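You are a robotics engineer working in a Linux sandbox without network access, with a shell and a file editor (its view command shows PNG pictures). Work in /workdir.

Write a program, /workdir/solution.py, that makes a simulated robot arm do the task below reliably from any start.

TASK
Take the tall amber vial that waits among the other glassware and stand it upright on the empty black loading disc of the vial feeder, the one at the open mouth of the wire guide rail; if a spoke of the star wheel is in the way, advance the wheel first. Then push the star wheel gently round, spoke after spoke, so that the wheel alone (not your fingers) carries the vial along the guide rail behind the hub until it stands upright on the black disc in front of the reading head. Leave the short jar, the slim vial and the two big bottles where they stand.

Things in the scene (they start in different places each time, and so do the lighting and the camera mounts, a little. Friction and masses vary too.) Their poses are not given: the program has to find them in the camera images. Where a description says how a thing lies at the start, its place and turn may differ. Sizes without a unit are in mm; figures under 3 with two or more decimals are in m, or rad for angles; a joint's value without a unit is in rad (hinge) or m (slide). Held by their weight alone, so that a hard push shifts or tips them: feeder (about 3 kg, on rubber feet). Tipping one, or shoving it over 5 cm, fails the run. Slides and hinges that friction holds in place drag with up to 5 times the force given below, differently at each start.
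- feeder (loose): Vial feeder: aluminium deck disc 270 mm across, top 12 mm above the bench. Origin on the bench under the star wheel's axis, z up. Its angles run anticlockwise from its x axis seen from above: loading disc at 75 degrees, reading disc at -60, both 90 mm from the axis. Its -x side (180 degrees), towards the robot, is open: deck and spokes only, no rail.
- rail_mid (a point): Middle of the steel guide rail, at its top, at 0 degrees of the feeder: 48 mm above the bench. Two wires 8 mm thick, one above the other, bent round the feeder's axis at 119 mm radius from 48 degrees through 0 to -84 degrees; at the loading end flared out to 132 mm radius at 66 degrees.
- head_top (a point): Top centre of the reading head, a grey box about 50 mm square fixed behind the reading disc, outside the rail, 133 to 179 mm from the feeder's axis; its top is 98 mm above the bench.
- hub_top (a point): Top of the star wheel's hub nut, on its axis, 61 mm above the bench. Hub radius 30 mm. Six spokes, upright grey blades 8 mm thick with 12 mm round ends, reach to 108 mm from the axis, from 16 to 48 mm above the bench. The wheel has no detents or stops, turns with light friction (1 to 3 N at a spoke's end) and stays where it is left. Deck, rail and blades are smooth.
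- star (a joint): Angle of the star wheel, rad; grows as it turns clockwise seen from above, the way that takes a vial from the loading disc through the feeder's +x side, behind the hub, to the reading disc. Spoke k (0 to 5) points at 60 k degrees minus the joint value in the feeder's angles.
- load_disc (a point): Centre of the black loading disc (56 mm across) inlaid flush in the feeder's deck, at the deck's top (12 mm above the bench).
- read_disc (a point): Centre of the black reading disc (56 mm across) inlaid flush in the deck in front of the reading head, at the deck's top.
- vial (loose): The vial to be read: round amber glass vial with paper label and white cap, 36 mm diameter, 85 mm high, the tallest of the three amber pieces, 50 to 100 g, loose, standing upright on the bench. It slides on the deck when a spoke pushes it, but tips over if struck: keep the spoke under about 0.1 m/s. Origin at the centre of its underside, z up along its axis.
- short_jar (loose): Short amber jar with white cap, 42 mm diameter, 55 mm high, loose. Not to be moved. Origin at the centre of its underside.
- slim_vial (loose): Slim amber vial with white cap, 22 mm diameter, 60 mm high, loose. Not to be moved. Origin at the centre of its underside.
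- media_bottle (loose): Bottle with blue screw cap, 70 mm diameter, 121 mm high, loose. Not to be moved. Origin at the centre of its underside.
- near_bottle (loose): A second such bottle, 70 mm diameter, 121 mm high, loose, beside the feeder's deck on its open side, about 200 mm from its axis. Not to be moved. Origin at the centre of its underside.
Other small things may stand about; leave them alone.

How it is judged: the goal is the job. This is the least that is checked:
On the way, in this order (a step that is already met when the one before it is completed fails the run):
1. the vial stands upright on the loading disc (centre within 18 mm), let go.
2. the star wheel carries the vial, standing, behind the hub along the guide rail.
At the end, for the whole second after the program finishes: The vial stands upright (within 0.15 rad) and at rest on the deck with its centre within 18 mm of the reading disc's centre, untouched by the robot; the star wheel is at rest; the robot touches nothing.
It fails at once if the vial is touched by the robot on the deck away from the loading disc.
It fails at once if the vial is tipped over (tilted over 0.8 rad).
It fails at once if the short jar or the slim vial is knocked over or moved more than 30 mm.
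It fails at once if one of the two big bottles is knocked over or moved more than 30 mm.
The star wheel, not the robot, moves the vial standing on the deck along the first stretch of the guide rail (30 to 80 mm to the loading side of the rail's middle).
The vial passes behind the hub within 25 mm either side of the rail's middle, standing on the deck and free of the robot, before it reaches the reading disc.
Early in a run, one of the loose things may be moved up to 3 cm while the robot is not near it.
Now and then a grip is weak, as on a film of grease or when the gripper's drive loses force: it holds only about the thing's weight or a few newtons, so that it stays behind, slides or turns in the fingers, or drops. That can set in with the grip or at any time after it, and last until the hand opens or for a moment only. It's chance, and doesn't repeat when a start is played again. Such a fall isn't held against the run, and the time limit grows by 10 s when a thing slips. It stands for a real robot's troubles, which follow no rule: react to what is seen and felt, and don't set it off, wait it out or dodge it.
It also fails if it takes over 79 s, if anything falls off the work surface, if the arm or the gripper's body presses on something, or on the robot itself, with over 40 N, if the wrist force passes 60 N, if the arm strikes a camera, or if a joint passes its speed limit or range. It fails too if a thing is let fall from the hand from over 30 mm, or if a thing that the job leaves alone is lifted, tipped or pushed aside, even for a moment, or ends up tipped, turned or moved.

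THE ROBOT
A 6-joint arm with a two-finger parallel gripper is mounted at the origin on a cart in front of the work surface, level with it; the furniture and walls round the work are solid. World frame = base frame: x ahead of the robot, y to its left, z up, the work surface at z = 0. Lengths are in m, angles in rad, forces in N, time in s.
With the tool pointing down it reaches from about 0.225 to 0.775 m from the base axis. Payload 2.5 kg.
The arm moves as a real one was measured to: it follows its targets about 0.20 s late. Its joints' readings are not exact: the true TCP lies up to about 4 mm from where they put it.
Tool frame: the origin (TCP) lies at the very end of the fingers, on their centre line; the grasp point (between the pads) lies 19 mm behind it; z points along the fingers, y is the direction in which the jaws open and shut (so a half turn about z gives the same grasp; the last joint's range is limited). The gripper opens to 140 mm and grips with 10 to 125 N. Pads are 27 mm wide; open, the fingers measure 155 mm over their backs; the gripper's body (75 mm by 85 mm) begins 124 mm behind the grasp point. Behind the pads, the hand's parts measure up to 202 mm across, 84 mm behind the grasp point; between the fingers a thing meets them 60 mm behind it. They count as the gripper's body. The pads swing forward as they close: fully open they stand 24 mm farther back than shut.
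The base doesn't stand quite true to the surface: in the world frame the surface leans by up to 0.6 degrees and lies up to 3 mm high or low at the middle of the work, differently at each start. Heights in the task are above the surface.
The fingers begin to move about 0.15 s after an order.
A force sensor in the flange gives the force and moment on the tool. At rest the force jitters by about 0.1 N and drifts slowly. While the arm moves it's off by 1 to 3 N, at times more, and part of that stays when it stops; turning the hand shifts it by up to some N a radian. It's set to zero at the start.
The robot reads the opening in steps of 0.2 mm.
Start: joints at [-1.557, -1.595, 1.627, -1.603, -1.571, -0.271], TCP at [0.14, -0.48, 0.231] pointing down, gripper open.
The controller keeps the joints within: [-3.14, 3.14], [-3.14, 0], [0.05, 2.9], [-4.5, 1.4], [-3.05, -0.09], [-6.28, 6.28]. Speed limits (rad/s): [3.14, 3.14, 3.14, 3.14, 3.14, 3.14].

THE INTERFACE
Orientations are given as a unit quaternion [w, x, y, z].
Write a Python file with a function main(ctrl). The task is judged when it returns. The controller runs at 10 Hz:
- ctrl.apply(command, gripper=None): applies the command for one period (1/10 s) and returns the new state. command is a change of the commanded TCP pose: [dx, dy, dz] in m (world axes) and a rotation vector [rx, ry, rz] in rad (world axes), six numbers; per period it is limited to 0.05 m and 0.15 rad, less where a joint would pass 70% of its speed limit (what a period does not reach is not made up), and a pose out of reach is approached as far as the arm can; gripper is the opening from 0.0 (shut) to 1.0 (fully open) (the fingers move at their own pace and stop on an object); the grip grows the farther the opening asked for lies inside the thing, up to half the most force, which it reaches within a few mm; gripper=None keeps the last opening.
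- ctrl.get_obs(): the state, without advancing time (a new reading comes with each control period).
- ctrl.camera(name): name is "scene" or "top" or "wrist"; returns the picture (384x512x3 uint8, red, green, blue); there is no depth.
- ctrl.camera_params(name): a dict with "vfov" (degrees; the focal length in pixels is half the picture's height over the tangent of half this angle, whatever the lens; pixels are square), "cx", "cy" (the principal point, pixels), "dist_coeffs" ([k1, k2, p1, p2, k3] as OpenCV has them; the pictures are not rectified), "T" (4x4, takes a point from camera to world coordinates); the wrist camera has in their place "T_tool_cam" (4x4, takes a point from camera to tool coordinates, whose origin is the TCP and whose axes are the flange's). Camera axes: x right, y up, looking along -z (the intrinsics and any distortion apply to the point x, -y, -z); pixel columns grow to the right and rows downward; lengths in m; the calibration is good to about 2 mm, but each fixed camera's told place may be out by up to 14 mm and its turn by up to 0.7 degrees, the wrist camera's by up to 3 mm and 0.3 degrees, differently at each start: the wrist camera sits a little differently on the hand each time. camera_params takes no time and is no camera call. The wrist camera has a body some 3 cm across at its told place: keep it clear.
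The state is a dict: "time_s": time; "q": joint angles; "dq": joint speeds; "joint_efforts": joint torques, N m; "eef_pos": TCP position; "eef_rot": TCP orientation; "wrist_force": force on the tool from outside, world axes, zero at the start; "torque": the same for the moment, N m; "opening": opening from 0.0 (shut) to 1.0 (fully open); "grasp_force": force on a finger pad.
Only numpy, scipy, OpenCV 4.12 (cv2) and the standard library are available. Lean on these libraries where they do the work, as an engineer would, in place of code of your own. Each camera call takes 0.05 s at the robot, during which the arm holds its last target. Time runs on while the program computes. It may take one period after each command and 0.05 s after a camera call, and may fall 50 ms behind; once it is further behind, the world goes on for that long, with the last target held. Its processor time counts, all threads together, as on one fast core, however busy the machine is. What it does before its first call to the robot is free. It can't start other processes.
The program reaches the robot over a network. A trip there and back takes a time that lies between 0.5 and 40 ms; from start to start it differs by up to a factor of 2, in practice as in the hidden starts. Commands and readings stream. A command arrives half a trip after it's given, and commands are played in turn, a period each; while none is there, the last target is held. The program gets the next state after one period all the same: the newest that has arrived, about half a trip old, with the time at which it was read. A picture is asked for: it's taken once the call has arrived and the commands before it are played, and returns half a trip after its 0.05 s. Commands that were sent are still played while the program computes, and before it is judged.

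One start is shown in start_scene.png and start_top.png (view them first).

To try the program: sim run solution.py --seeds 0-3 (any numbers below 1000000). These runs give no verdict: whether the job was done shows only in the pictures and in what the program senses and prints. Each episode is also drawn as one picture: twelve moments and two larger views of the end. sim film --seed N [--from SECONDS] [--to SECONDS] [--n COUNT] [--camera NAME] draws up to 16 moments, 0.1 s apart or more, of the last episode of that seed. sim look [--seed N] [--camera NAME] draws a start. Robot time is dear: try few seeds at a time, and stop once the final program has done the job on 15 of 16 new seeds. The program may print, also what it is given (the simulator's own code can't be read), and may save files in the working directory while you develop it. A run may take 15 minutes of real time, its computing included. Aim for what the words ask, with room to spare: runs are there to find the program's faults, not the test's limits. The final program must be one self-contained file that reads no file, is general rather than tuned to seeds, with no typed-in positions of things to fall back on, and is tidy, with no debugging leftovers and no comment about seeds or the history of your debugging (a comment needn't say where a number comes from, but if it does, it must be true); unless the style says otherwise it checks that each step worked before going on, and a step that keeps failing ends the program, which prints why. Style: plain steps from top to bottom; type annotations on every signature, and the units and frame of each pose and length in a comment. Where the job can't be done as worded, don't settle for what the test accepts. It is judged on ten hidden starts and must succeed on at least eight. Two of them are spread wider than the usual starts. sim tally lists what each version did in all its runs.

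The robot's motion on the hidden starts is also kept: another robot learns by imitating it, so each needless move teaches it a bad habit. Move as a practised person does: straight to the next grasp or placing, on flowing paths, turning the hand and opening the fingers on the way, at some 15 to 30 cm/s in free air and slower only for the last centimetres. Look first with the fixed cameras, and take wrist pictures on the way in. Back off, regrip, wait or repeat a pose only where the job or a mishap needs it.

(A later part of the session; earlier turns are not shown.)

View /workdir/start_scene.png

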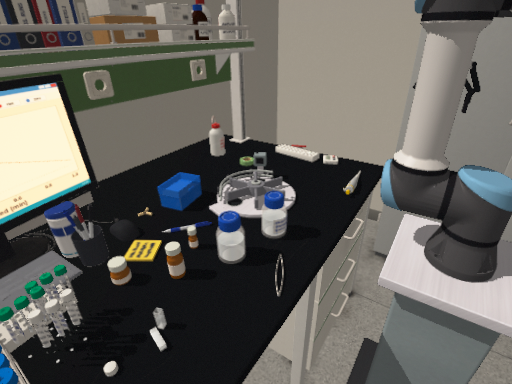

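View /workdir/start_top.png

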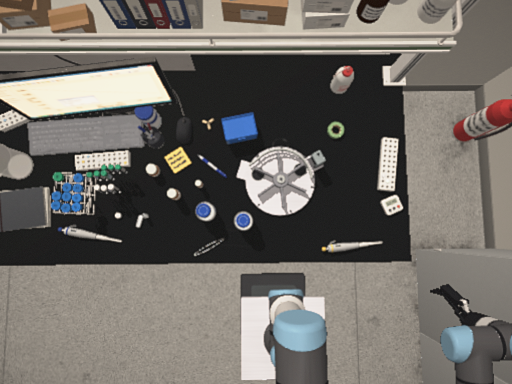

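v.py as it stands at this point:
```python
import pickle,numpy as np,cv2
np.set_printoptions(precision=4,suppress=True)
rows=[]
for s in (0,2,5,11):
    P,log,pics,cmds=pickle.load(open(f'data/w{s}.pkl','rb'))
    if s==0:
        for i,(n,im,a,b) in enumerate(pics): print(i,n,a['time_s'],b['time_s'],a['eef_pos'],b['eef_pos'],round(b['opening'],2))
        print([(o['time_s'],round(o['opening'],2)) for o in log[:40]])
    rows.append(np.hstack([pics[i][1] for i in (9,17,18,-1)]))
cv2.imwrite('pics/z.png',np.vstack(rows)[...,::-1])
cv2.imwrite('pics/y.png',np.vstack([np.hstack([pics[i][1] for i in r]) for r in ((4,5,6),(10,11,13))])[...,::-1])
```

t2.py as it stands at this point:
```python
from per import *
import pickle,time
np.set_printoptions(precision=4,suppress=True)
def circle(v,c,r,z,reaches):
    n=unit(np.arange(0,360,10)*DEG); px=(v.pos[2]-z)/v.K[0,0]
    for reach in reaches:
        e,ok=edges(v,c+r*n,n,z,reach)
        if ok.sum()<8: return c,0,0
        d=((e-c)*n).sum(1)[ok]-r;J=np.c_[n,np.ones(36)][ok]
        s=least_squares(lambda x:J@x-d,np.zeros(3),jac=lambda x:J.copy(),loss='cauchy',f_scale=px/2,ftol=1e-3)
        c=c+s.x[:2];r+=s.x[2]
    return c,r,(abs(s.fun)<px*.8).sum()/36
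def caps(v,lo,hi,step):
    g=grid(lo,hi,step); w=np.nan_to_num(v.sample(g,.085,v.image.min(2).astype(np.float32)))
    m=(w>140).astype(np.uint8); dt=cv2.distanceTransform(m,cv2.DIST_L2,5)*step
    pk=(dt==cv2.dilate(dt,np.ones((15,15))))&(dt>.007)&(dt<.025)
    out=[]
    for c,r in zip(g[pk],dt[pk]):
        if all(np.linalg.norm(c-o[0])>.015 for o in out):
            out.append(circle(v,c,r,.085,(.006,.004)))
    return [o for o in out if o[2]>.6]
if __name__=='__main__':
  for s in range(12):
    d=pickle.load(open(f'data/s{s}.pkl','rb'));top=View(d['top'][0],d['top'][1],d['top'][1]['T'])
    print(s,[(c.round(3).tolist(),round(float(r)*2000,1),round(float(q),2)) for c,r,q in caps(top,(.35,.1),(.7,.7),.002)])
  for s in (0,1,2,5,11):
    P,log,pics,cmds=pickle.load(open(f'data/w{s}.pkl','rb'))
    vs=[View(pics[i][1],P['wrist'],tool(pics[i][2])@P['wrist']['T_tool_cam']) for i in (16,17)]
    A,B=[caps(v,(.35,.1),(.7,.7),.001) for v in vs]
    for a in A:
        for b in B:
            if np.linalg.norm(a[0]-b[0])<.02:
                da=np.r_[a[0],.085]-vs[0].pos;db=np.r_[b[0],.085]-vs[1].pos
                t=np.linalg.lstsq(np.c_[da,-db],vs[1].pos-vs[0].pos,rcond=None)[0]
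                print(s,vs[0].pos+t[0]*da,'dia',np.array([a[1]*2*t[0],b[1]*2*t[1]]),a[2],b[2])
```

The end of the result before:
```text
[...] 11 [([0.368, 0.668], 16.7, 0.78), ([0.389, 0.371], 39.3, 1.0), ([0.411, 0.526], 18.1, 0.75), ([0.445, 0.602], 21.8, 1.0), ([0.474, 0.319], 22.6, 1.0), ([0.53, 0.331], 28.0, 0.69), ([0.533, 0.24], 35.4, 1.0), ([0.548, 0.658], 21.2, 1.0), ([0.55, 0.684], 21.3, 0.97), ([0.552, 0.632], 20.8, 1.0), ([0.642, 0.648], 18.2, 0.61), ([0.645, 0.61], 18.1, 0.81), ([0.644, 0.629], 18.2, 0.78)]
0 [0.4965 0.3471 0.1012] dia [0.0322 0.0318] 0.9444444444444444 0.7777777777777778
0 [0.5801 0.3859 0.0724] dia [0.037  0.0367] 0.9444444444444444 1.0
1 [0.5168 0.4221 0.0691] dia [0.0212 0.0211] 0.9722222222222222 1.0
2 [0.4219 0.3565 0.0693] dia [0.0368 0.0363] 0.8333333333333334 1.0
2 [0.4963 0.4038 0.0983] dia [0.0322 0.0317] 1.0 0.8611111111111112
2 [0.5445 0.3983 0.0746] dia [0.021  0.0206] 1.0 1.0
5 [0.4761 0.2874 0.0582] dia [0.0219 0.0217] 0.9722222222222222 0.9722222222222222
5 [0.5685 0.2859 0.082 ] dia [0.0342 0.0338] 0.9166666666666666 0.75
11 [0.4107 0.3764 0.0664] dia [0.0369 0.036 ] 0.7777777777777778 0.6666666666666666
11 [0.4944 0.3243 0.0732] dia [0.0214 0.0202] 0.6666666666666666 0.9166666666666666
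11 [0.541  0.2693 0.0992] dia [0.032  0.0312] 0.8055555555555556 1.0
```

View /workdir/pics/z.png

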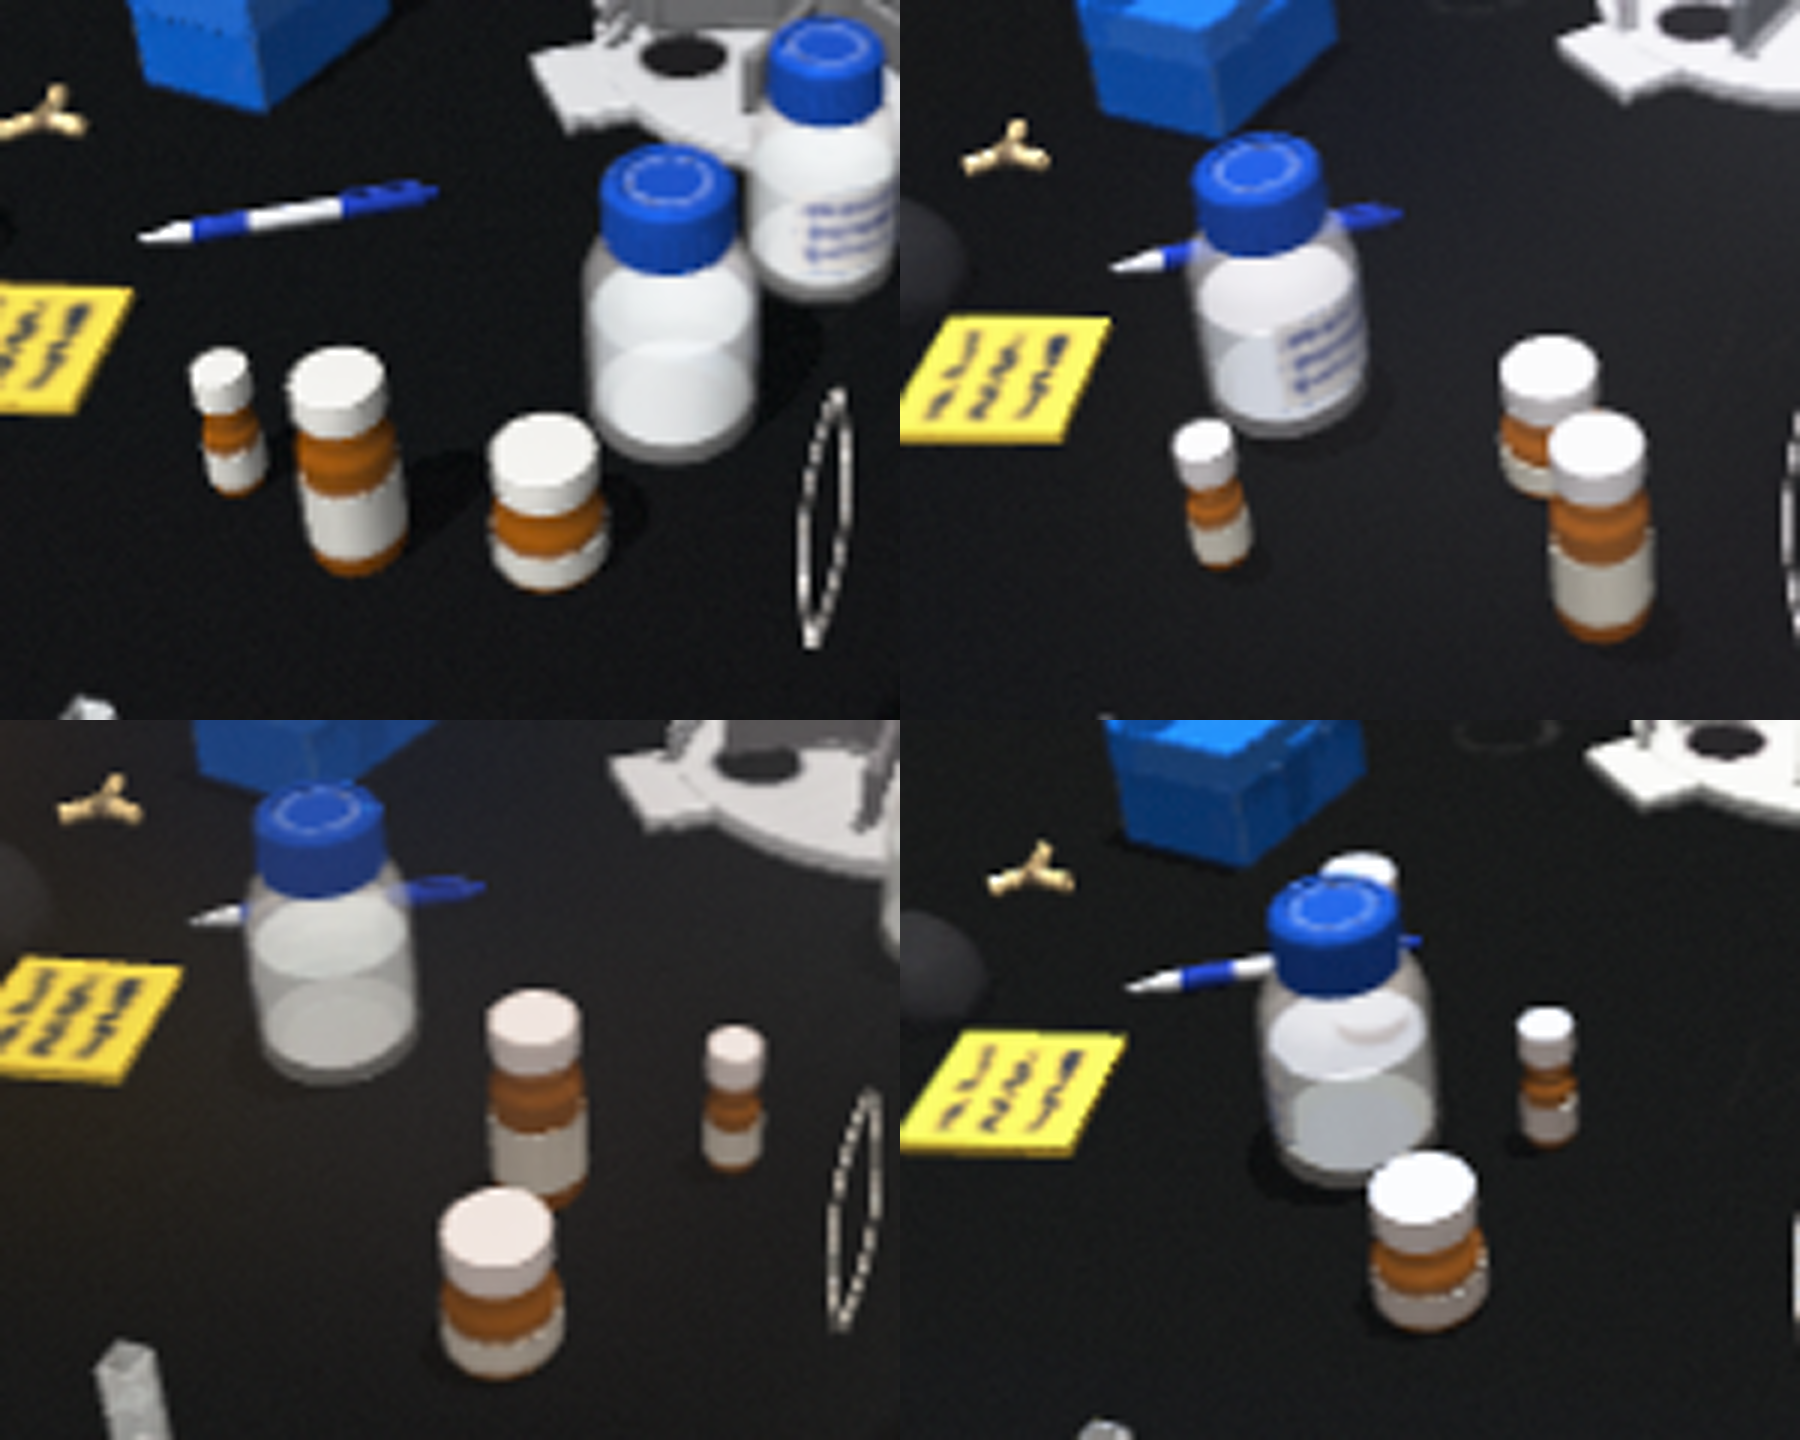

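```bash
cd /workdir; cat > solution.py <<'E'
"""Stand the tall amber vial on the feeder's loading disc and wheel it to the reading head.

Units: m, rad, s, N. Positions and bearings are in the world (base) frame unless a comment names
another; bearings run anticlockwise seen from above. The hand always points straight down, so a
hand pose is [x, y, z, yaw]: the TCP and the bearing of the tool's x axis (the camera's side).
"""
from dataclasses import dataclass, replace
from typing import Any, Callable, Optional

import cv2
import numpy as np
from scipy.optimize import least_squares
from scipy.spatial.transform import Rotation, Slerp

cv2.setNumThreads(1)

Array = np.ndarray
Guard = Optional[Callable[[], None]]  # called every period of a move; raises to break it off
DEG = np.pi / 180

# Feeder: radii from its axis (m), heights above the bench (m), angles in its own frame (rad).
DECK_RADIUS = 0.1345
DECK_TOP = 0.012
DISC_ORBIT = 0.090
DISC_RADIUS = 0.025  # the black part, inside a pale ring
LOAD_ANGLE = 75 * DEG
READ_ANGLE = -60 * DEG
SPOKE_TOP = 0.048
SPOKE_PITCH = 60 * DEG
SPOKE_CLEAR = 21 * DEG  # a spoke nearer than this to a disc's centre overlaps the disc
VIAL_LEAD = 13.5 * DEG  # a carried vial's centre runs this far ahead of the spoke behind it

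# Hand: TCP heights above the bench (m), jaw gaps (m), angles about the feeder's axis (rad).
TRAVEL_HEIGHT = 0.16
GRIP_HEIGHT = 0.046  # on the glass below the shoulder, yet above the spokes when setting down
PUSH_HEIGHT = 0.029
HOP_HEIGHT = 0.072
PUSH_ORBIT = 0.097  # m from the feeder's axis: the finger's back meets the spoke's round end
ENTRY_TRAIL = 17 * DEG  # the shut fingers come down this far behind a spoke
PUSH_TRAIL = 7.5 * DEG  # and touch it when this far behind
FULL_GAP = 0.140
OPEN_GAP = 0.064
GRIP_GAP = 0.027

# Motion.
PERIOD = 0.1  # s
FAST = 0.27  # m/s
NEAR = 0.12  # m/s
TOUCH = 0.012  # m/s
ACCELERATION = 0.8  # m/s^2
BRAKING = 0.45  # m/s^2
YAW_LEVER = 0.18  # m of travel that one rad of yaw counts as
WHEEL_SPEED = 0.62  # rad/s: under 0.07 m/s at a spoke's end
WHEEL_ACCELERATION = 1.2  # rad/s^2
TRIES = 3


class StepFailed(Exception):
    """A step did not work and cannot be put right."""


class GripLost(Exception):
    """The vial is no longer held properly."""


@dataclass(frozen=True)
class Kind:
    """A sort of glassware; sizes in m."""
    radius: float
    height: float
    cap_radius: float
    cap_colour: str


VIAL = Kind(0.018, 0.085, 0.0168, "white")
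JAR = Kind(0.021, 0.055, 0.0193, "white")
SLIM = Kind(0.011, 0.060, 0.0108, "white")
BOTTLE = Kind(0.035, 0.121, 0.0255, "blue")


@dataclass(frozen=True)
class Piece:
    """A standing piece of glassware."""
    kind: Kind
    xy: Array  # its axis, world, m


@dataclass(frozen=True)
class Feeder:
    """The feeder as last seen."""
    xy: Array  # the wheel's axis, world, m
    bench_z: float  # the bench under it, world, m
    yaw: float  # world bearing of its x axis, rad
    spoke: float  # angle of any one spoke, feeder frame, rad

    def point(self, angle: float, radius: float) -> Array:
        """World xy (m) of a point given by angle (rad) and radius (m) in the feeder's frame."""
        return self.xy + radius * unit(self.yaw + angle)

    def angle_of(self, xy: Array) -> float:
        """Feeder-frame angle (rad, 0 to 2 pi) of a world point (m)."""
        dx, dy = xy - self.xy
        return (np.arctan2(dy, dx) - self.yaw) % (2 * np.pi)

    def spoke_near(self, angle: float) -> float:
        """Angle of the spoke nearest to an angle (rad, feeder frame)."""
        return angle + wrap(self.spoke - angle, SPOKE_PITCH)

    def push_pose(self, angle: float, height: float) -> Array:
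        """Hand pose at a feeder angle (rad) and height above the bench (m), camera over the hub."""
        return np.r_[self.point(angle, PUSH_ORBIT), self.bench_z + height, self.yaw + angle - np.pi]


# ---------------------------------------------------------------- geometry

def unit(bearing: Any) -> Array:
    """Unit xy vectors at the bearings (rad)."""
    return np.stack([np.cos(bearing), np.sin(bearing)], -1)


def turn(bearing: Any) -> Array:
    """Matrices that turn row vectors by the bearings (rad): turned = xy @ turn(bearing)."""
    return np.stack([unit(bearing), unit(bearing + np.pi / 2)], -2)


def wrap(angle: Any, period: float = 2 * np.pi) -> Any:
    """The angle (rad) brought to within half a period of zero."""
    return (angle + period / 2) % period - period / 2


def grid(reach: float, step: float) -> Array:
    """Square grid of xy offsets (m) about zero."""
    ticks = step * np.arange(-round(reach / step), round(reach / step) + 1)
    return np.stack(np.meshgrid(ticks, ticks, indexing="ij"), -1)


def distance_to_segment(point: Array, start: Array, end: Array) -> float:
    """Distance (m) from a point to a line segment, all in one frame."""
    line = end - start
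    share = np.clip((point - start) @ line / max(line @ line, 1e-9), 0, 1)
    return float(np.linalg.norm(start + share * line - point))


def orientation(state: dict) -> Rotation:
    """Tool-to-world rotation of a robot state."""
    return Rotation.from_quat(np.roll(state["eef_rot"], -1))


# ---------------------------------------------------------------- seeing

class View:
    """A picture that can be read at world points."""

    def __init__(self, image: Array, params: dict, pose: Array) -> None:
        """pose: 4x4, camera to world, m."""
        red, green, blue = cv2.split(image.astype(np.float32))
        self.layers = {"white": np.minimum(np.minimum(red, green), blue), "blue": blue - red}
        self.position = pose[:3, 3]  # world, m
        self.axes = pose[:3, :3] * [1, -1, -1]  # OpenCV's camera axes in the world
        self.focal = image.shape[0] / 2 / np.tan(params["vfov"] * DEG / 2)  # pixels
        self.centre = np.array([params["cx"], params["cy"]])  # pixels
        self.distortion = params["dist_coeffs"]

    def project(self, xy: Array, z: Any) -> Array:
        """Pixels of world points (m). cv2.projectPoints is too slow for whole grids of them."""
        local = (xy - self.position[:2]) @ self.axes[:2] + np.multiply.outer(z - self.position[2], self.axes[2])
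        x, y = local[..., 0] / local[..., 2], local[..., 1] / local[..., 2]
        k1, k2, p1, p2, k3 = self.distortion
        r2 = x * x + y * y
        gain = 1 + r2 * (k1 + r2 * (k2 + r2 * k3)) + 2 * (p1 * y + p2 * x)
        return np.stack([x * gain + p2 * r2, y * gain + p1 * r2], -1) * self.focal + self.centre

    def sample(self, colour: str, xy: Array, z: float) -> Array:
        """Strength of a colour at a 2-D array of world points (m); NaN where they are not seen."""
        pixels = self.project(xy, z).astype(np.float32)
        return cv2.remap(self.layers[colour], pixels, None, cv2.INTER_LINEAR, borderValue=np.nan)

    def hide(self, corners: Array) -> None:
        """Mark what a convex body (corners in the world, m) covers as not seen."""
        hull = cv2.convexHull(self.project(corners[:, :2], corners[:, 2]).astype(np.int32))
        for layer in self.layers.values():
            cv2.fillConvexPoly(layer, hull, np.nan)

    def pixel_size(self, z: float) -> float:
        """Length (m) that one pixel spans at world height z (m)."""
        return (self.position[2] - z) / self.focal

    def true_place(self, xy: Array, z: float, scale: float) -> Array:
        """World xyz (m) of a thing that looks `scale` times its size when taken to be at xy, z."""
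        return self.position + (np.r_[xy, z] - self.position) / scale


@dataclass(frozen=True)
class Outline:
    """A level outline in its own frame: points (m) and the normals along which its colour fades."""
    points: Array
    normals: Array
    colour: str


@dataclass(frozen=True)
class Fit:
    """An outline laid over a picture."""
    xy: Array  # world, m
    yaw: float  # world, rad
    scale: float
    matched: int  # how many of its points lie on an edge


RING = unit(np.arange(0, 360, 10) * DEG)
RIM = unit(np.arange(96, 272, 3) * DEG)  # the stretch of the deck's edge that carries no fittings
DECK = Outline(
    np.vstack([DECK_RADIUS * RIM] + [DISC_ORBIT * unit(a) + DISC_RADIUS * RING for a in (LOAD_ANGLE, READ_ANGLE)]),
    np.vstack([RIM, -RING, -RING]), "white")


def contrast(view: View, outline: Outline, xy: Array, yaw: Any, z: float, gap: float) -> Array:
    """Colour step across each outline point, over +-gap (m), for many world xy (m) or many yaws (rad)."""
    points = xy[..., None, :] + outline.points @ turn(yaw)
    across = gap * outline.normals @ turn(yaw)
    return np.nan_to_num(view.sample(outline.colour, points - across, z)
                         - view.sample(outline.colour, points + across, z))


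def fit_outline(view: View, outline: Outline, xy: Array, yaw: float, z: float) -> Fit:
    """Snap an outline at world height z (m) to the picture's edges from a close guess (m, rad)."""
    pixel, scale, matched = view.pixel_size(z), 1.0, 0
    for reach in (0.004 + 1.5 * pixel, 0.001 + 2 * pixel):
        points, normals = scale * outline.points @ turn(yaw), outline.normals @ turn(yaw)
        offsets = np.linspace(-reach, reach, 25)
        profiles = view.sample(outline.colour, (xy + points)[:, None] + offsets[:, None] * normals[:, None], z)
        seen = np.isfinite(profiles).all(1) & (profiles.max(1) - profiles[:, 12:].min(1) > 15)
        if seen.sum() < 12:
            return Fit(xy, yaw, scale, 0)
        fall = np.maximum(-np.diff(profiles[seen]), 1e-3)
        middles = (offsets[1:] + offsets[:-1]) / 2
        weights = fall * (np.abs(middles - middles[fall.argmax(1), None]) < 1.5 * pixel)
        edges = weights @ middles / weights.sum(1)
        (px, py), (nx, ny) = points[seen].T, normals[seen].T
        # Unknowns: shift, turn and growth. The last four rows hold still what the edges leave open.
        slopes = np.vstack([np.c_[nx, ny, px * ny - py * nx, px * nx + py * ny], 0.005 * np.eye(4)])
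        wanted = np.r_[edges, np.zeros(4)]
        result = least_squares(lambda change: slopes @ change - wanted, np.zeros(4), lambda _: slopes.copy(),
                               loss="cauchy", f_scale=pixel / 2, ftol=1e-3, gtol=None)
        xy, yaw, scale = xy + result.x[:2], yaw + result.x[2], scale * (1 + result.x[3])
        matched = int((np.abs(result.fun[:-4]) < max(0.7 * pixel, 0.001)).sum())
    return Fit(xy, yaw, scale, matched)


def spoke_bearing(view: View, xy: Array, z: float) -> float:
    """World bearing (rad) of one spoke of the wheel whose axis is at xy and whose top is at z (m)."""
    along = np.linspace(0.036, 0.094, 12)
    end = unit(np.arange(-120, 121, 30) * DEG)
    parts = [Outline(np.c_[along, np.full(12, 0.004 * side)], np.tile([0, side], (12, 1)), "white") for side in (1, -1)]
    parts.append(Outline([0.102, 0] + 0.006 * end, end, "white"))
    bearings = np.arange(0, 360, 0.5) * DEG
    left, right, tip = (np.sqrt(np.abs(contrast(view, part, xy, bearings, z, 0.8 * view.pixel_size(z)))).mean(1)
                        for part in parts)
    # A blade shows both of its edges; a shadow shows only one.
    score = (np.sqrt(left * right) + tip / 2).reshape(6, -1).sum(0)
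    return bearings[score.argmax()]


def track_feeder(view: View, guess: Feeder, reach: float = 0.048, yaw_reach: float = 20 * DEG) -> Optional[Feeder]:
    """The feeder within reach (m) and yaw_reach (rad) of a guess, or None if it is not made out."""
    z = guess.bench_z + DECK_TOP
    places = guess.xy + grid(reach, 0.004).reshape(-1, 2)
    sparse = Outline(DECK.points[::2], DECK.normals[::2], DECK.colour)
    xy = places[np.clip(contrast(view, sparse, places, guess.yaw, z, 0.004), 0, 100).sum(1).argmax()]
    yaws = guess.yaw + np.arange(-yaw_reach, yaw_reach, DEG)
    yaw = yaws[np.clip(contrast(view, DECK, xy, yaws, z, 0.004), 0, 100).sum(1).argmax()]
    fit = fit_outline(view, DECK, xy, yaw, z)
    if fit.matched < 35 or abs(fit.scale - 1) > 0.05:
        return None
    centre = view.true_place(fit.xy, z, fit.scale)
    bench_z = centre[2] - DECK_TOP
    return Feeder(centre[:2], bench_z, fit.yaw, spoke_bearing(view, centre[:2], bench_z + SPOKE_TOP) - fit.yaw)


def find_feeder(top: View) -> Feeder:
    """Search the top picture for the deck: a bright disc of its size on the dark bench."""
    step = 0.005  # m
    places = top.position[:2] + grid(0.6, step)
    bright = (top.sample("white", places, DECK_TOP) > 110).astype(np.float32)
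    radius = np.linalg.norm(grid(0.16, step), axis=-1)
    inside, around = radius < DECK_RADIUS, (radius > DECK_RADIUS) & (radius < 0.16)
    score = cv2.filter2D(bright, -1, inside / inside.sum() - around / around.sum())
    feeder = track_feeder(top, Feeder(places.reshape(-1, 2)[score.argmax()], 0.0, 0.0, 0.0), 0.012, np.pi)
    if feeder is None:
        raise StepFailed("the top camera does not show the feeder")
    # From so far off, the bench's nominal height is a better gauge of distance than the deck's size.
    z = feeder.bench_z + DECK_TOP
    centre = top.true_place(feeder.xy, z, top.pixel_size(z) / top.pixel_size(DECK_TOP))
    return replace(feeder, xy=centre[:2], bench_z=0.0)


def cap_outline(kind: Kind) -> Outline:
    """The edge of a cap's top."""
    return Outline(kind.cap_radius * RING, RING, kind.cap_colour)


def find_glassware(top: View, feeder: Feeder) -> tuple[Piece, list[Piece]]:
    """The tall vial and the other capped pieces in the top picture, told apart by cap size."""
    step = 0.003  # m
    places = feeder.xy + grid(0.66, step)
    free = (np.linalg.norm(places, axis=-1) < 0.82) & (np.linalg.norm(places - feeder.xy, axis=-1) > DECK_RADIUS)
    found = []
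    for kinds, level in (((VIAL, JAR, SLIM), 140), ((BOTTLE,), 60)):
        colour, z = kinds[0].cap_colour, kinds[0].height
        mask = (top.sample(colour, places, z) > level).astype(np.uint8)
        depth = step * cv2.distanceTransform(mask, cv2.DIST_L2, 5)
        peaks = free & (depth == cv2.dilate(depth, np.ones((11, 11)))) & (depth > 0.008) & (depth < 0.032)
        for xy, radius in zip(places[peaks], depth[peaks]):
            outline = Outline(radius * RING, RING, colour)
            is_round = (contrast(top, outline, xy[None], 0.0, z, 0.006) > 30).mean() > 0.85
            if not is_round or any(np.linalg.norm(xy - piece.xy) < 0.02 for _, piece in found):
                continue
            fit = fit_outline(top, outline, xy, 0.0, z)
            seen = radius * fit.scale / top.pixel_size(z) - 0.25  # pixels, less the glow round a bright cap
            misfits = [abs(seen * top.pixel_size(kind.height) - kind.cap_radius) for kind in kinds]
            if fit.matched >= 30 and min(misfits) < 0.004:
                kind = kinds[int(np.argmin(misfits))]
                cap = top.true_place(fit.xy, z, top.pixel_size(z) / top.pixel_size(kind.height))
                found.append((min(misfits), Piece(kind, cap[:2])))
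    pieces = [piece for _, piece in sorted(found, key=lambda entry: entry[0])]
    vial = next((piece for piece in pieces if piece.kind is VIAL), None)
    if vial is None:
        raise StepFailed("the top camera does not show the tall vial standing on the bench")
    return vial, [piece for piece in pieces if piece is not vial]


def find_cap(view: View, kind: Kind, xy: Array, heights: Any, reach: float) -> Optional[Fit]:
    """The cap nearest to world xy (m), within reach (m), fitted at the best of the world heights (m)."""
    raise NotImplementedError
E
python3 - <<'E'
s=open('/workdir/solution.py').read()
s=s[:s.index('def find_cap(')]
s+='''def fit_cap(view: View, kind: Kind, xy: Array, z: float, reach: float) -> Optional[Fit]:
    """The cap at world height z (m) nearest to world xy (m), or None if there is none within reach (m)."""
    outline = cap_outline(kind)
    shifts = grid(reach, 0.0025).reshape(-1, 2)
    sparse = Outline(outline.points[::2], outline.normals[::2], outline.colour)
    steps = contrast(view, sparse, xy + shifts, 0.0, z, 0.0025)
    score = np.sqrt(np.clip(steps / 100, 0, 1)).mean(1) - 3 * np.linalg.norm(shifts, axis=1)
    fit = fit_outline(view, outline, xy + shifts[score.argmax()], 0.0, z)
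    return fit if fit.matched >= 20 and abs(fit.scale - 1) < 0.12 else None


def track_piece(view: View, piece: Piece, floor_z: float, reach: float = 0.04) -> Optional[Piece]:
    """The piece, standing at world height floor_z (m), within reach (m) of where it was; or None."""
    fit = fit_cap(view, piece.kind, piece.xy, floor_z + piece.kind.height, reach)
    return fit and replace(piece, xy=fit.xy)


def held_vial_base(view: View, tcp: Array) -> Optional[Array]:
    """World xyz (m) of the underside of the vial in a hand whose TCP is at tcp; None if not seen."""
    for slide in np.arange(0, 0.035, 0.01):  # m that it may have slid down in the fingers
        z = tcp[2] + VIAL.height - GRIP_HEIGHT - slide
        fit = fit_cap(view, VIAL, tcp[:2], z, 0.012)
        if fit and abs(fit.scale - 1) < 0.05:
            return view.true_place(fit.xy, z, fit.scale) - [0, 0, VIAL.height]
    return None


# ---------------------------------------------------------------- moving

def finger_hulls(gap: float) -> list[Array]:
    """Corners (tool frame, m) of convex bodies that cover the fingers at a jaw gap (m)."""
    inner = gap / 2
    pad = (0.015, [(inner + 0.001, 0.002), (inner + 0.011, 0.002), (inner + 0.001, -0.07), (inner + 0.02, -0.07)])
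    links = (0.02, [(inner + 0.004, -0.06), (inner + 0.036, -0.06), (0.012, -0.15), (inner + 0.06, -0.15)])
    return [np.array([(x, side * y, z) for y, z in profile for x in (-half_width, half_width)])
            for half_width, profile in (pad, links) for side in (1, -1)]


class Arm:
    """Streams smooth moves to the robot. Speed carries over, so moves in a row flow together."""

    def __init__(self, ctrl: Any) -> None:
        self.ctrl = ctrl
        self.state = ctrl.get_obs()
        self.target = self.pose  # the commanded hand pose
        self.velocity = np.zeros(4)  # of the target, m/s and rad/s
        self.gap_order = FULL_GAP  # m

    @property
    def pose(self) -> Array:
        """The measured hand pose."""
        x_axis = orientation(self.state).apply([1, 0, 0])
        return np.r_[self.state["eef_pos"], np.arctan2(x_axis[1], x_axis[0])]

    @property
    def gap(self) -> float:
        """The measured jaw gap, m."""
        return self.state["opening"] * FULL_GAP

    @property
    def force(self) -> Array:
        """The force on the hand, world axes, N."""
        return np.asarray(self.state["wrist_force"])

    def step(self, target: Array, guard: Guard = None) -> None:
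        """Command a hand pose for one period."""
        change = target - self.target
        self.state = self.ctrl.apply([*change[:3], 0, 0, change[3]], self.gap_order / FULL_GAP)
        self.target, self.velocity = target, change / PERIOD
        if guard:
            guard()

    def move(self, goal: Array, speed: float = FAST, passing: float = 0.0, guard: Guard = None) -> None:
        """Head for a hand pose at speed (m/s); return, still under way, within `passing` (m) of it."""
        weights = np.array([1, 1, 1, YAW_LEVER])
        while (left := np.linalg.norm((goal - self.target) * weights)) > max(passing, 1e-4):
            stoppable = np.sqrt(2 * BRAKING * left + (BRAKING * PERIOD / 2) ** 2) - BRAKING * PERIOD / 2
            change = (goal - self.target) / left * min(speed, stoppable, left / PERIOD) - self.velocity
            change /= max(1.0, np.linalg.norm(change * weights) / (ACCELERATION * PERIOD))
            self.step(self.target + (self.velocity + change) * PERIOD, guard)

    def catch_up(self, within: float, guard: Guard = None) -> None:
        """Let the lagging arm come within a distance (m) of its target."""
        for _ in range(5):
            if np.linalg.norm(self.pose[:3] - self.target[:3]) < within:
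                break
            self.step(self.target, guard)

    def force_guard(self, limit: float, doing: str) -> Guard:
        """A guard that halts the arm and ends the job if the force changes by over limit (N)."""
        before = self.force

        def guard() -> None:
            if np.linalg.norm(self.force - before) > limit:
                self.step(np.r_[self.pose[:3] - self.velocity[:3] * PERIOD, self.target[3]])
                raise StepFailed(f"the hand met over {limit:.0f} N while {doing}")
        return guard

    def look_from_top(self) -> View:
        """A picture from the fixed camera over the bench."""
        params = self.ctrl.camera_params("top")
        return View(self.ctrl.camera("top"), params, np.asarray(params["T"]))

    def look(self) -> tuple[View, Array]:
        """A wrist picture with the fingers blanked out, and the hand pose at which it was taken."""
        before = self.ctrl.get_obs()
        image = self.ctrl.camera("wrist")
        self.state = after = self.ctrl.get_obs()
        share = 1 - 0.05 / max(after["time_s"] - before["time_s"], 0.05)  # it is 0.05 s older than `after`
        tool = np.eye(4)  # tool to world
        tool[:3, :3] = Slerp([0, 1], Rotation.concatenate([orientation(before), orientation(after)]))(share).as_matrix()
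        tool[:3, 3] = (1 - share) * np.asarray(before["eef_pos"]) + share * np.asarray(after["eef_pos"])
        params = self.ctrl.camera_params("wrist")
        view = View(image, params, tool @ params["T_tool_cam"])
        for hull in finger_hulls(self.gap):
            view.hide(hull @ tool[:3, :3].T + tool[:3, 3])
        return view, np.r_[tool[:3, 3], np.arctan2(tool[1, 0], tool[0, 0])]


# ---------------------------------------------------------------- the star wheel

def look_at_feeder(arm: Arm, guess: Feeder, reach: float = 0.048) -> tuple[Feeder, View, Array]:
    """Measure the feeder, within reach (m) of a guess; also gives the wrist picture and its hand pose."""
    for _ in range(TRIES):
        view, hand = arm.look()
        feeder = track_feeder(view, guess, reach)
        if feeder:
            return feeder, view, hand
        arm.step(arm.target)
        arm.catch_up(0.001)
        reach += 0.024
    raise StepFailed("the wrist camera does not show the feeder")


def disc_is_blocked(feeder: Feeder, clearance: float = SPOKE_CLEAR) -> bool:
    """Whether a spoke lies within an angle (rad) of the loading disc's centre."""
    return abs(feeder.spoke_near(LOAD_ANGLE) - LOAD_ANGLE) < clearance


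def push_spoke(arm: Arm, feeder: Feeder, start: float, end: float, trail: float) -> tuple[Feeder, float]:
    """Come down behind the spoke at `start` and push it clockwise to `end` (rad, feeder frame).

    trail (rad) is how far the TCP runs behind a spoke that it pushes. Returns the feeder as seen
    afterwards and the trail as measured.
    """
    arm.gap_order = 0.0
    angle, stop = start + ENTRY_TRAIL, end + trail
    arm.move(feeder.push_pose(angle, HOP_HEIGHT), passing=0.012)
    arm.move(feeder.push_pose(angle, PUSH_HEIGHT), NEAR, 0.002, arm.force_guard(15, "reaching between the spokes"))
    guard = arm.force_guard(30, "pushing the wheel")
    rate = 0.0  # rad/s
    while angle > stop:
        rate = min(WHEEL_SPEED, rate + WHEEL_ACCELERATION * PERIOD, np.sqrt(WHEEL_ACCELERATION * (angle - stop)))
        angle = max(stop, angle - rate * PERIOD)
        arm.step(feeder.push_pose(angle, PUSH_HEIGHT), guard)
    arm.catch_up(0.0015, guard)
    feeder, _, hand = look_at_feeder(arm, feeder, 0.024)
    reached = feeder.spoke_near(end)
    if abs(reached - end) > 12 * DEG:
        raise StepFailed("the wheel did not follow the push")
    return feeder, feeder.angle_of(hand[:2]) - reached


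def leave_wheel(arm: Arm, feeder: Feeder, height: float, passing: float) -> None:
    """Rise towards a height above the bench (m), drawing back from the spoke just pushed."""
    arm.move(feeder.push_pose(feeder.angle_of(arm.target[:2]) + 15 * DEG, height), passing=passing)


def clear_loading_disc(arm: Arm, feeder: Feeder) -> Feeder:
    """Advance the wheel until the loading disc lies midway between two spokes."""
    end = LOAD_ANGLE + 1.5 * SPOKE_PITCH
    for _ in range(TRIES):
        feeder, _ = push_spoke(arm, feeder, feeder.spoke_near(end + SPOKE_PITCH / 2), end, PUSH_TRAIL)
        leave_wheel(arm, feeder, TRAVEL_HEIGHT, 0.035)
        if not disc_is_blocked(feeder):
            return feeder
    raise StepFailed("a spoke still covers the loading disc")


def wheel_vial_to_reader(arm: Arm, feeder: Feeder) -> float:
    """Push two spokes in turn across the open side; returns the vial's miss of the reading disc (m)."""
    carrier = feeder.spoke_near(LOAD_ANGLE + SPOKE_PITCH / 2)  # the spoke behind the vial
    travel = carrier - (READ_ANGLE + VIAL_LEAD)
    start = carrier + 2 * SPOKE_PITCH
    end = start + SPOKE_PITCH - travel  # where the second spoke must stop
    arm.move(feeder.push_pose(start + ENTRY_TRAIL, 0.11), passing=0.13)  # clear of the vial before the jaws shut
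    arm.gap_order = 0.0
    arm.move(feeder.push_pose(start + ENTRY_TRAIL, 0.10), passing=0.05)
    feeder, trail = push_spoke(arm, feeder, start, start - travel / 2, PUSH_TRAIL)
    leave_wheel(arm, feeder, HOP_HEIGHT + 0.005, 0.02)
    start = feeder.spoke_near(end + travel / 2)
    for _ in range(TRIES):
        feeder, trail = push_spoke(arm, feeder, start, end, trail)
        leave_wheel(arm, feeder, 0.10, 0.03)
        arm.move(np.r_[feeder.xy, feeder.bench_z + TRAVEL_HEIGHT, arm.target[3]])  # the reading disc comes into view
        arm.catch_up(0.002)
        feeder, view, _ = look_at_feeder(arm, feeder, 0.024)
        disc = feeder.point(READ_ANGLE, DISC_ORBIT)
        vial = track_piece(view, Piece(VIAL, disc), feeder.bench_z + DECK_TOP)
        if vial is None:
            raise StepFailed("the vial is not seen standing near the reading disc")
        miss = float(np.linalg.norm(vial.xy - disc))
        short = wrap(feeder.angle_of(vial.xy) - READ_ANGLE)
        if miss < (0.012 if short > 0 else 0.017):
            return miss
        if short < 0:
            raise StepFailed("the vial went past the reading disc")
        start = feeder.spoke_near(end)
        end = start - short
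    raise StepFailed("the vial keeps stopping short of the reading disc")


# ---------------------------------------------------------------- the vial

def grasp_yaw(vial: Piece, others: list[Piece], preferred: float) -> float:
    """The hand yaw (rad) near a preferred one that keeps the open fingers clear of the neighbours."""
    def merit(yaw: float) -> float:
        room = 0.03  # m; more is no better
        for piece in others:
            # Beside a tall piece it is the wider links above the pads that count.
            span = (OPEN_GAP / 2 + (0.035 if piece.kind.height > VIAL.height else 0.004)) * unit(yaw + np.pi / 2)
            room = min(room, distance_to_segment(piece.xy, vial.xy - span, vial.xy + span) - piece.kind.radius - 0.016)
        return room - 0.004 * abs(yaw - preferred)
    return max(np.r_[preferred, np.arange(-90, 111, 5) * DEG], key=merit)


def pick_vial(arm: Arm, vial: Piece, others: list[Piece], bench_z: float) -> list[Piece]:
    """Go to the vial, looking on the way in, and grip it; returns the other pieces as last seen."""
    arm.gap_order = OPEN_GAP
    yaw = grasp_yaw(vial, others, arm.target[3])
    arm.move(np.r_[vial.xy, bench_z + TRAVEL_HEIGHT, yaw], passing=0.05)
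    view, _ = arm.look()
    vial = track_piece(view, vial, bench_z) or vial
    arm.step(arm.target + 0.7 * arm.velocity * PERIOD)
    others = [np.linalg.norm(piece.xy - vial.xy) < 0.16 and track_piece(view, piece, bench_z) or piece for piece in others]
    yaw = grasp_yaw(vial, others, yaw)
    for _ in range(TRIES):
        arm.move(np.r_[vial.xy, bench_z + 0.135, yaw], passing=0.004)
        seen = track_piece(arm.look()[0], vial, bench_z)
        if seen:
            break
        arm.catch_up(0.001)
    else:
        raise StepFailed("the wrist camera does not show the vial standing on the bench")
    guard = arm.force_guard(15, "reaching for the vial")
    arm.move(np.r_[seen.xy, bench_z + VIAL.height + 0.01, yaw], passing=0.015, guard=guard)
    arm.move(np.r_[seen.xy, bench_z + GRIP_HEIGHT, yaw], NEAR, guard=guard)
    arm.gap_order = GRIP_GAP
    for _ in range(10):
        before = arm.gap
        arm.step(arm.target)
        if arm.gap < OPEN_GAP - 0.01 and before - arm.gap < 0.0005:
            break
    return others


def carry_height(start: Array, end: Array, others: list[Piece]) -> float:
    """TCP height above the bench (m) that takes the held vial over all between two world xy (m)."""
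    tops = [piece.kind.height for piece in others
            if distance_to_segment(piece.xy, start, end) < piece.kind.radius + VIAL.radius + 0.025]
    return max([SPOKE_TOP] + tops) + 0.025 + GRIP_HEIGHT


def place_vial(arm: Arm, feeder: Feeder, others: list[Piece]) -> Feeder:
    """Carry the gripped vial to the loading disc and lower it until the deck bears it."""
    def holding() -> None:
        if arm.gap < GRIP_GAP + 0.002:
            raise GripLost("the vial slipped out of the fingers")

    disc = feeder.point(LOAD_ANGLE, DISC_ORBIT)
    z = feeder.bench_z + carry_height(arm.target[:2], disc, others)
    yaw = feeder.yaw
    arm.move(np.r_[arm.target[:2], z, arm.target[3]], passing=0.025, guard=holding)
    arm.move(np.r_[disc, z, yaw], passing=0.02, guard=holding)

    # The vial and the disc are measured in one picture, so the camera's mounting error cancels.
    feeder, view, hand = look_at_feeder(arm, feeder)
    base = held_vial_base(view, hand[:3])
    hang = np.array([0, 0, -GRIP_HEIGHT]) if base is None else base - hand[:3]  # from the TCP, world axes, m
    if disc_is_blocked(feeder, 17 * DEG):
        raise StepFailed("a spoke has come to lie over the loading disc")
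    xy = feeder.point(LOAD_ANGLE, DISC_ORBIT) - hang[:2] @ turn(yaw - hand[3])
    down_z = feeder.bench_z + DECK_TOP - hang[2]  # of the TCP when the vial stands on the deck
    arm.move(np.r_[xy, down_z + SPOKE_TOP, yaw], passing=0.008, guard=holding)
    arm.move(np.r_[xy, down_z + 0.004, yaw], NEAR, 0.001, holding)
    unloaded = arm.force[2]
    while arm.force[2] - unloaded < 3 and arm.target[2] > down_z - 0.007:
        arm.step(arm.target - [0, 0, TOUCH * PERIOD, 0])
    return feeder


def let_go(arm: Arm, z: float) -> None:
    """Stop, open the jaws and rise towards world height z (m)."""
    arm.gap_order = OPEN_GAP
    arm.step(np.r_[arm.target[:2], arm.pose[2], arm.target[3]])
    for _ in range(10):
        if arm.gap > 2 * VIAL.radius + 0.008:
            break
        arm.step(arm.target)
    else:
        raise StepFailed("the jaws do not open")
    arm.move(np.r_[arm.target[:2], z, arm.target[3]], passing=0.015)


def load_vial(arm: Arm, feeder: Feeder, vial: Piece, others: list[Piece]) -> Feeder:
    """Stand the vial on the loading disc, and see that it stands there."""
    for _ in range(TRIES):
        others = pick_vial(arm, vial, others, feeder.bench_z)
        try:
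            feeder = place_vial(arm, feeder, others)
        except GripLost as slip:
            print(f"{slip}; looking for it again")
            vial = replace(vial, xy=arm.pose[:2])
            continue
        let_go(arm, feeder.bench_z + 0.125)
        disc = feeder.point(LOAD_ANGLE, DISC_ORBIT)
        stood = track_piece(arm.look()[0], Piece(VIAL, disc), feeder.bench_z + DECK_TOP, 0.025)
        if stood is None or np.linalg.norm(stood.xy - disc) > 0.016:
            raise StepFailed("the vial is not seen standing on the loading disc")
        return feeder
    raise StepFailed("the vial keeps slipping")


# ---------------------------------------------------------------- the job

def do_job(arm: Arm) -> None:
    """The steps, in order."""
    # 1. Find the feeder and the glassware from above.
    top = arm.look_from_top()
    rough = find_feeder(top)
    vial, others = find_glassware(top, rough)

    # 2. Look closely at the feeder on the way in; that also shows how far off the top camera is.
    if disc_is_blocked(rough):
        arm.gap_order = 0.0
        entry = rough.spoke_near(LOAD_ANGLE + 2 * SPOKE_PITCH) + ENTRY_TRAIL
        arm.move(rough.push_pose(entry, TRAVEL_HEIGHT), passing=0.02)
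    else:
        arm.gap_order = OPEN_GAP
        arm.move(rough.push_pose(np.pi, TRAVEL_HEIGHT + 0.03), passing=0.05)
    feeder, _, _ = look_at_feeder(arm, rough)
    vial, *others = [replace(piece, xy=piece.xy + feeder.xy - rough.xy) for piece in [vial, *others]]

    # 3. Advance the wheel if a spoke is in the way.
    if disc_is_blocked(feeder):
        feeder = clear_loading_disc(arm, feeder)

    # 4. Stand the vial on the loading disc.
    feeder = load_vial(arm, feeder, vial, others)

    # 5. Let the wheel carry it to the reading head.
    miss = wheel_vial_to_reader(arm, feeder)
    print(f"Done: the vial stands {1000 * miss:.0f} mm from the centre of the reading disc.")


def main(ctrl: Any) -> None:
    """Do the job, or say why it had to be given up."""
    try:
        do_job(Arm(ctrl))
    except StepFailed as failure:
        print(f"Stopped: {failure}.")
'''
open('/workdir/solution.py','w').write(s)
E
cat > harness.txt <<'E'

# ======== dev harness
import pickle, time as _t, traceback
_main=main
class _Rec:
    def __init__(s,c): s.c=c; s.log=[]; s.pics=[]; s.t=0
    def apply(s,cmd,g=None):
        o=s.c.apply(cmd,g); s.log.append((np.array(cmd),g,o)); s.t=o['time_s']; return o
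    def get_obs(s): return s.c.get_obs()
    def camera_params(s,n): return s.c.camera_params(n)
    def camera(s,n):
        a=s.c.get_obs(); im=s.c.camera(n); s.pics.append((n,im,a,s.c.get_obs())); return im
def _fmt(r):
    if isinstance(r,Feeder): return f"F({r.xy[0]*1e3:.1f},{r.xy[1]*1e3:.1f} z{r.bench_z*1e3:.1f} yaw{r.yaw/DEG:.1f} sp{r.spoke/DEG%60:.1f})"
    if isinstance(r,Piece): return f"P{r.kind.height*1e3:.0f}({r.xy[0]*1e3:.1f},{r.xy[1]*1e3:.1f})"
    if isinstance(r,(list,tuple)): return ' '.join(map(_fmt,r))
    if isinstance(r,(np.ndarray,float)): return str(np.round(r,4))
    return str(r)
def main(ctrl):
    r=_Rec(ctrl); ev=[]
    def tr(n):
        f=globals()[n]
        def g(*a,**k):
            x=f(*a,**k); ev.append(f"{r.t:5.1f} pic{len(r.pics)-1} {n} {_fmt(x)}"); return x
        globals()[n]=g
    for n in "track_feeder find_glassware track_piece held_vial_base push_spoke grasp_yaw carry_height find_fallen_vial".split():
        if n in globals(): tr(n)
    #INJECT
    try: _main(r)
    except Exception: print(traceback.format_exc())
    finally:
        P={n:ctrl.camera_params(n) for n in ('top','scene','wrist')}
        k=int(abs(P['top']['T'][0,3])*1e8)%1000000
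        pickle.dump((P,r.log,r.pics,ev),open(f'data/k{k}.pkl','wb')); print('KEY',k)
E
cat > go.py <<'E'
import subprocess,sys,re,os
h=open('harness.txt').read()
if len(sys.argv)>2: h=h.replace('    #INJECT',open(sys.argv[2]).read())
open('dev.py','w').write(open('solution.py').read()+h)
o=subprocess.run(['sim','run','dev.py','--seeds',sys.argv[1]],capture_output=True,text=True);o=o.stdout+o.stderr
for l in o.splitlines():
    m=re.match(r'seed (\d+):',l)
    if m: s=m[1]
    m=re.search(r'KEY (\d+)',l)
    if m: os.rename(f'data/k{m[1]}.pkl',f'data/r{s}.pkl')
    elif 'printed:' not in l: print(l.replace("(forces smoothed over 0.04 s; joint_speed as a share of its limit)",""))
E
cat > show.py <<'E'
import pickle,sys,numpy as np,cv2
np.set_printoptions(precision=1,suppress=True,linewidth=200)
P,log,pics,ev=pickle.load(open(f'data/r{sys.argv[1]}.pkl','rb'))
if len(sys.argv)>2:
    for c,g,o in log:
        if float(sys.argv[2])<=o['time_s']<=float(sys.argv[3]): print(f"{o['time_s']:.2f}",c[:3]*1e3,o['eef_pos']*1e3,'F',o['wrist_force'],f"g{g*140:.0f} {o['opening']*140:.1f} {o['grasp_force']:.1f}")
else: print('\n'.join(ev))
ims=[p[1][...,::-1].copy() for p in pics]
for i,im in enumerate(ims): cv2.putText(im,f"{i} t={pics[i][2]['time_s']:.1f}",(5,375),0,.6,(0,255,255),2)
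while len(ims)%4: ims.append(0*ims[0])
cv2.imwrite('pics/z.png',np.vstack([np.hstack(ims[i:i+4]) for i in range(0,len(ims),4)]))
E
cat > t3.py <<'E'
exec(open('solution.py').read()+open('harness.txt').read())
for s in range(12):
    d=pickle.load(open(f'data/s{s}.pkl','rb'));t=_t.time();top=View(d['top'][0],d['top'][1],d['top'][1]['T'])
    f=find_feeder(top);print(s,_fmt(f),_fmt(find_glassware(top,f)),round(_t.time()-t,2))
E
python3 t3.py
```

```text
0 F(574.1,-31.7 z0.0 yaw-22.4 sp16.9) P85(503.7,366.6) P60(469.5,304.7) P55(593.2,387.7) P60(477.5,618.5) P121(561.8,295.6) P121(491.7,153.0) 0.09
1 F(557.0,-15.2 z0.0 yaw20.5 sp35.5) P85(545.6,231.8) P60(508.5,436.9) P55(445.0,380.1) P60(456.5,630.6) P121(434.7,255.7) P121(365.4,36.3) 0.08
2 F(549.3,-23.9 z0.0 yaw-19.3 sp56.8) P85(493.7,401.8) P55(430.7,363.1) P60(558.4,406.2) P60(477.5,622.5) P121(439.3,273.0) P121(444.5,149.8) 0.08
3 F(520.1,-114.6 z0.0 yaw3.9 sp48.6) P85(434.7,171.1) P60(526.9,310.4) P55(462.0,355.9) P121(532.0,433.8) P121(341.6,-7.2) 0.07
4 F(562.9,-120.6 z0.0 yaw-20.2 sp52.2) P85(579.0,406.5) P60(476.9,406.5) P55(535.3,329.0) P121(439.5,332.2) P60(336.6,-286.0) P121(459.8,39.4) 0.08
5 F(560.9,-125.2 z0.0 yaw-11.6 sp59.1) P85(590.5,272.1) P55(454.6,383.9) P60(473.8,285.4) P121(539.5,333.7) P121(414.4,17.8) 0.06
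6 F(556.7,-112.3 z0.0 yaw-5.7 sp43.2) P85(383.7,358.4) P55(445.0,307.8) P60(526.0,416.9) P121(572.0,333.9) P121(427.5,28.6) 0.07
7 F(545.6,-162.4 z0.0 yaw-12.3 sp10.8) P85(468.5,227.3) P60(425.9,377.3) P55(552.2,326.2) P121(534.5,420.7) P121(413.0,4.3) 0.06
8 F(541.6,-7.5 z0.0 yaw12.9 sp35.1) P85(590.0,392.7) P55(462.0,278.6) P60(531.5,253.8) P60(466.8,608.8) P121(433.4,421.0) P121(373.7,73.6) 0.08
9 F(535.9,-13.5 z0.0 yaw11.8 sp5.7) P85(558.9,396.9) P55(519.6,325.4) P60(431.2,307.1) P60(482.1,619.3) P121(431.1,419.8) P121(359.2,90.6) 0.07
10 F(531.6,-39.3 z0.0 yaw-16.3 sp7.3) P85(451.0,353.9) P60(400.5,293.5) P55(408.0,420.1) P121(582.5,340.6) P60(466.4,621.8) P121(411.0,104.6) 0.07
11 F(539.7,-56.3 z0.0 yaw-21.8 sp54.3) P85(533.4,240.3) P55(389.6,377.2) P60(475.9,322.7) P60(446.9,610.8) P121(544.0,363.4) P60(334.1,-294.4) P121(435.7,134.8) 0.08
```

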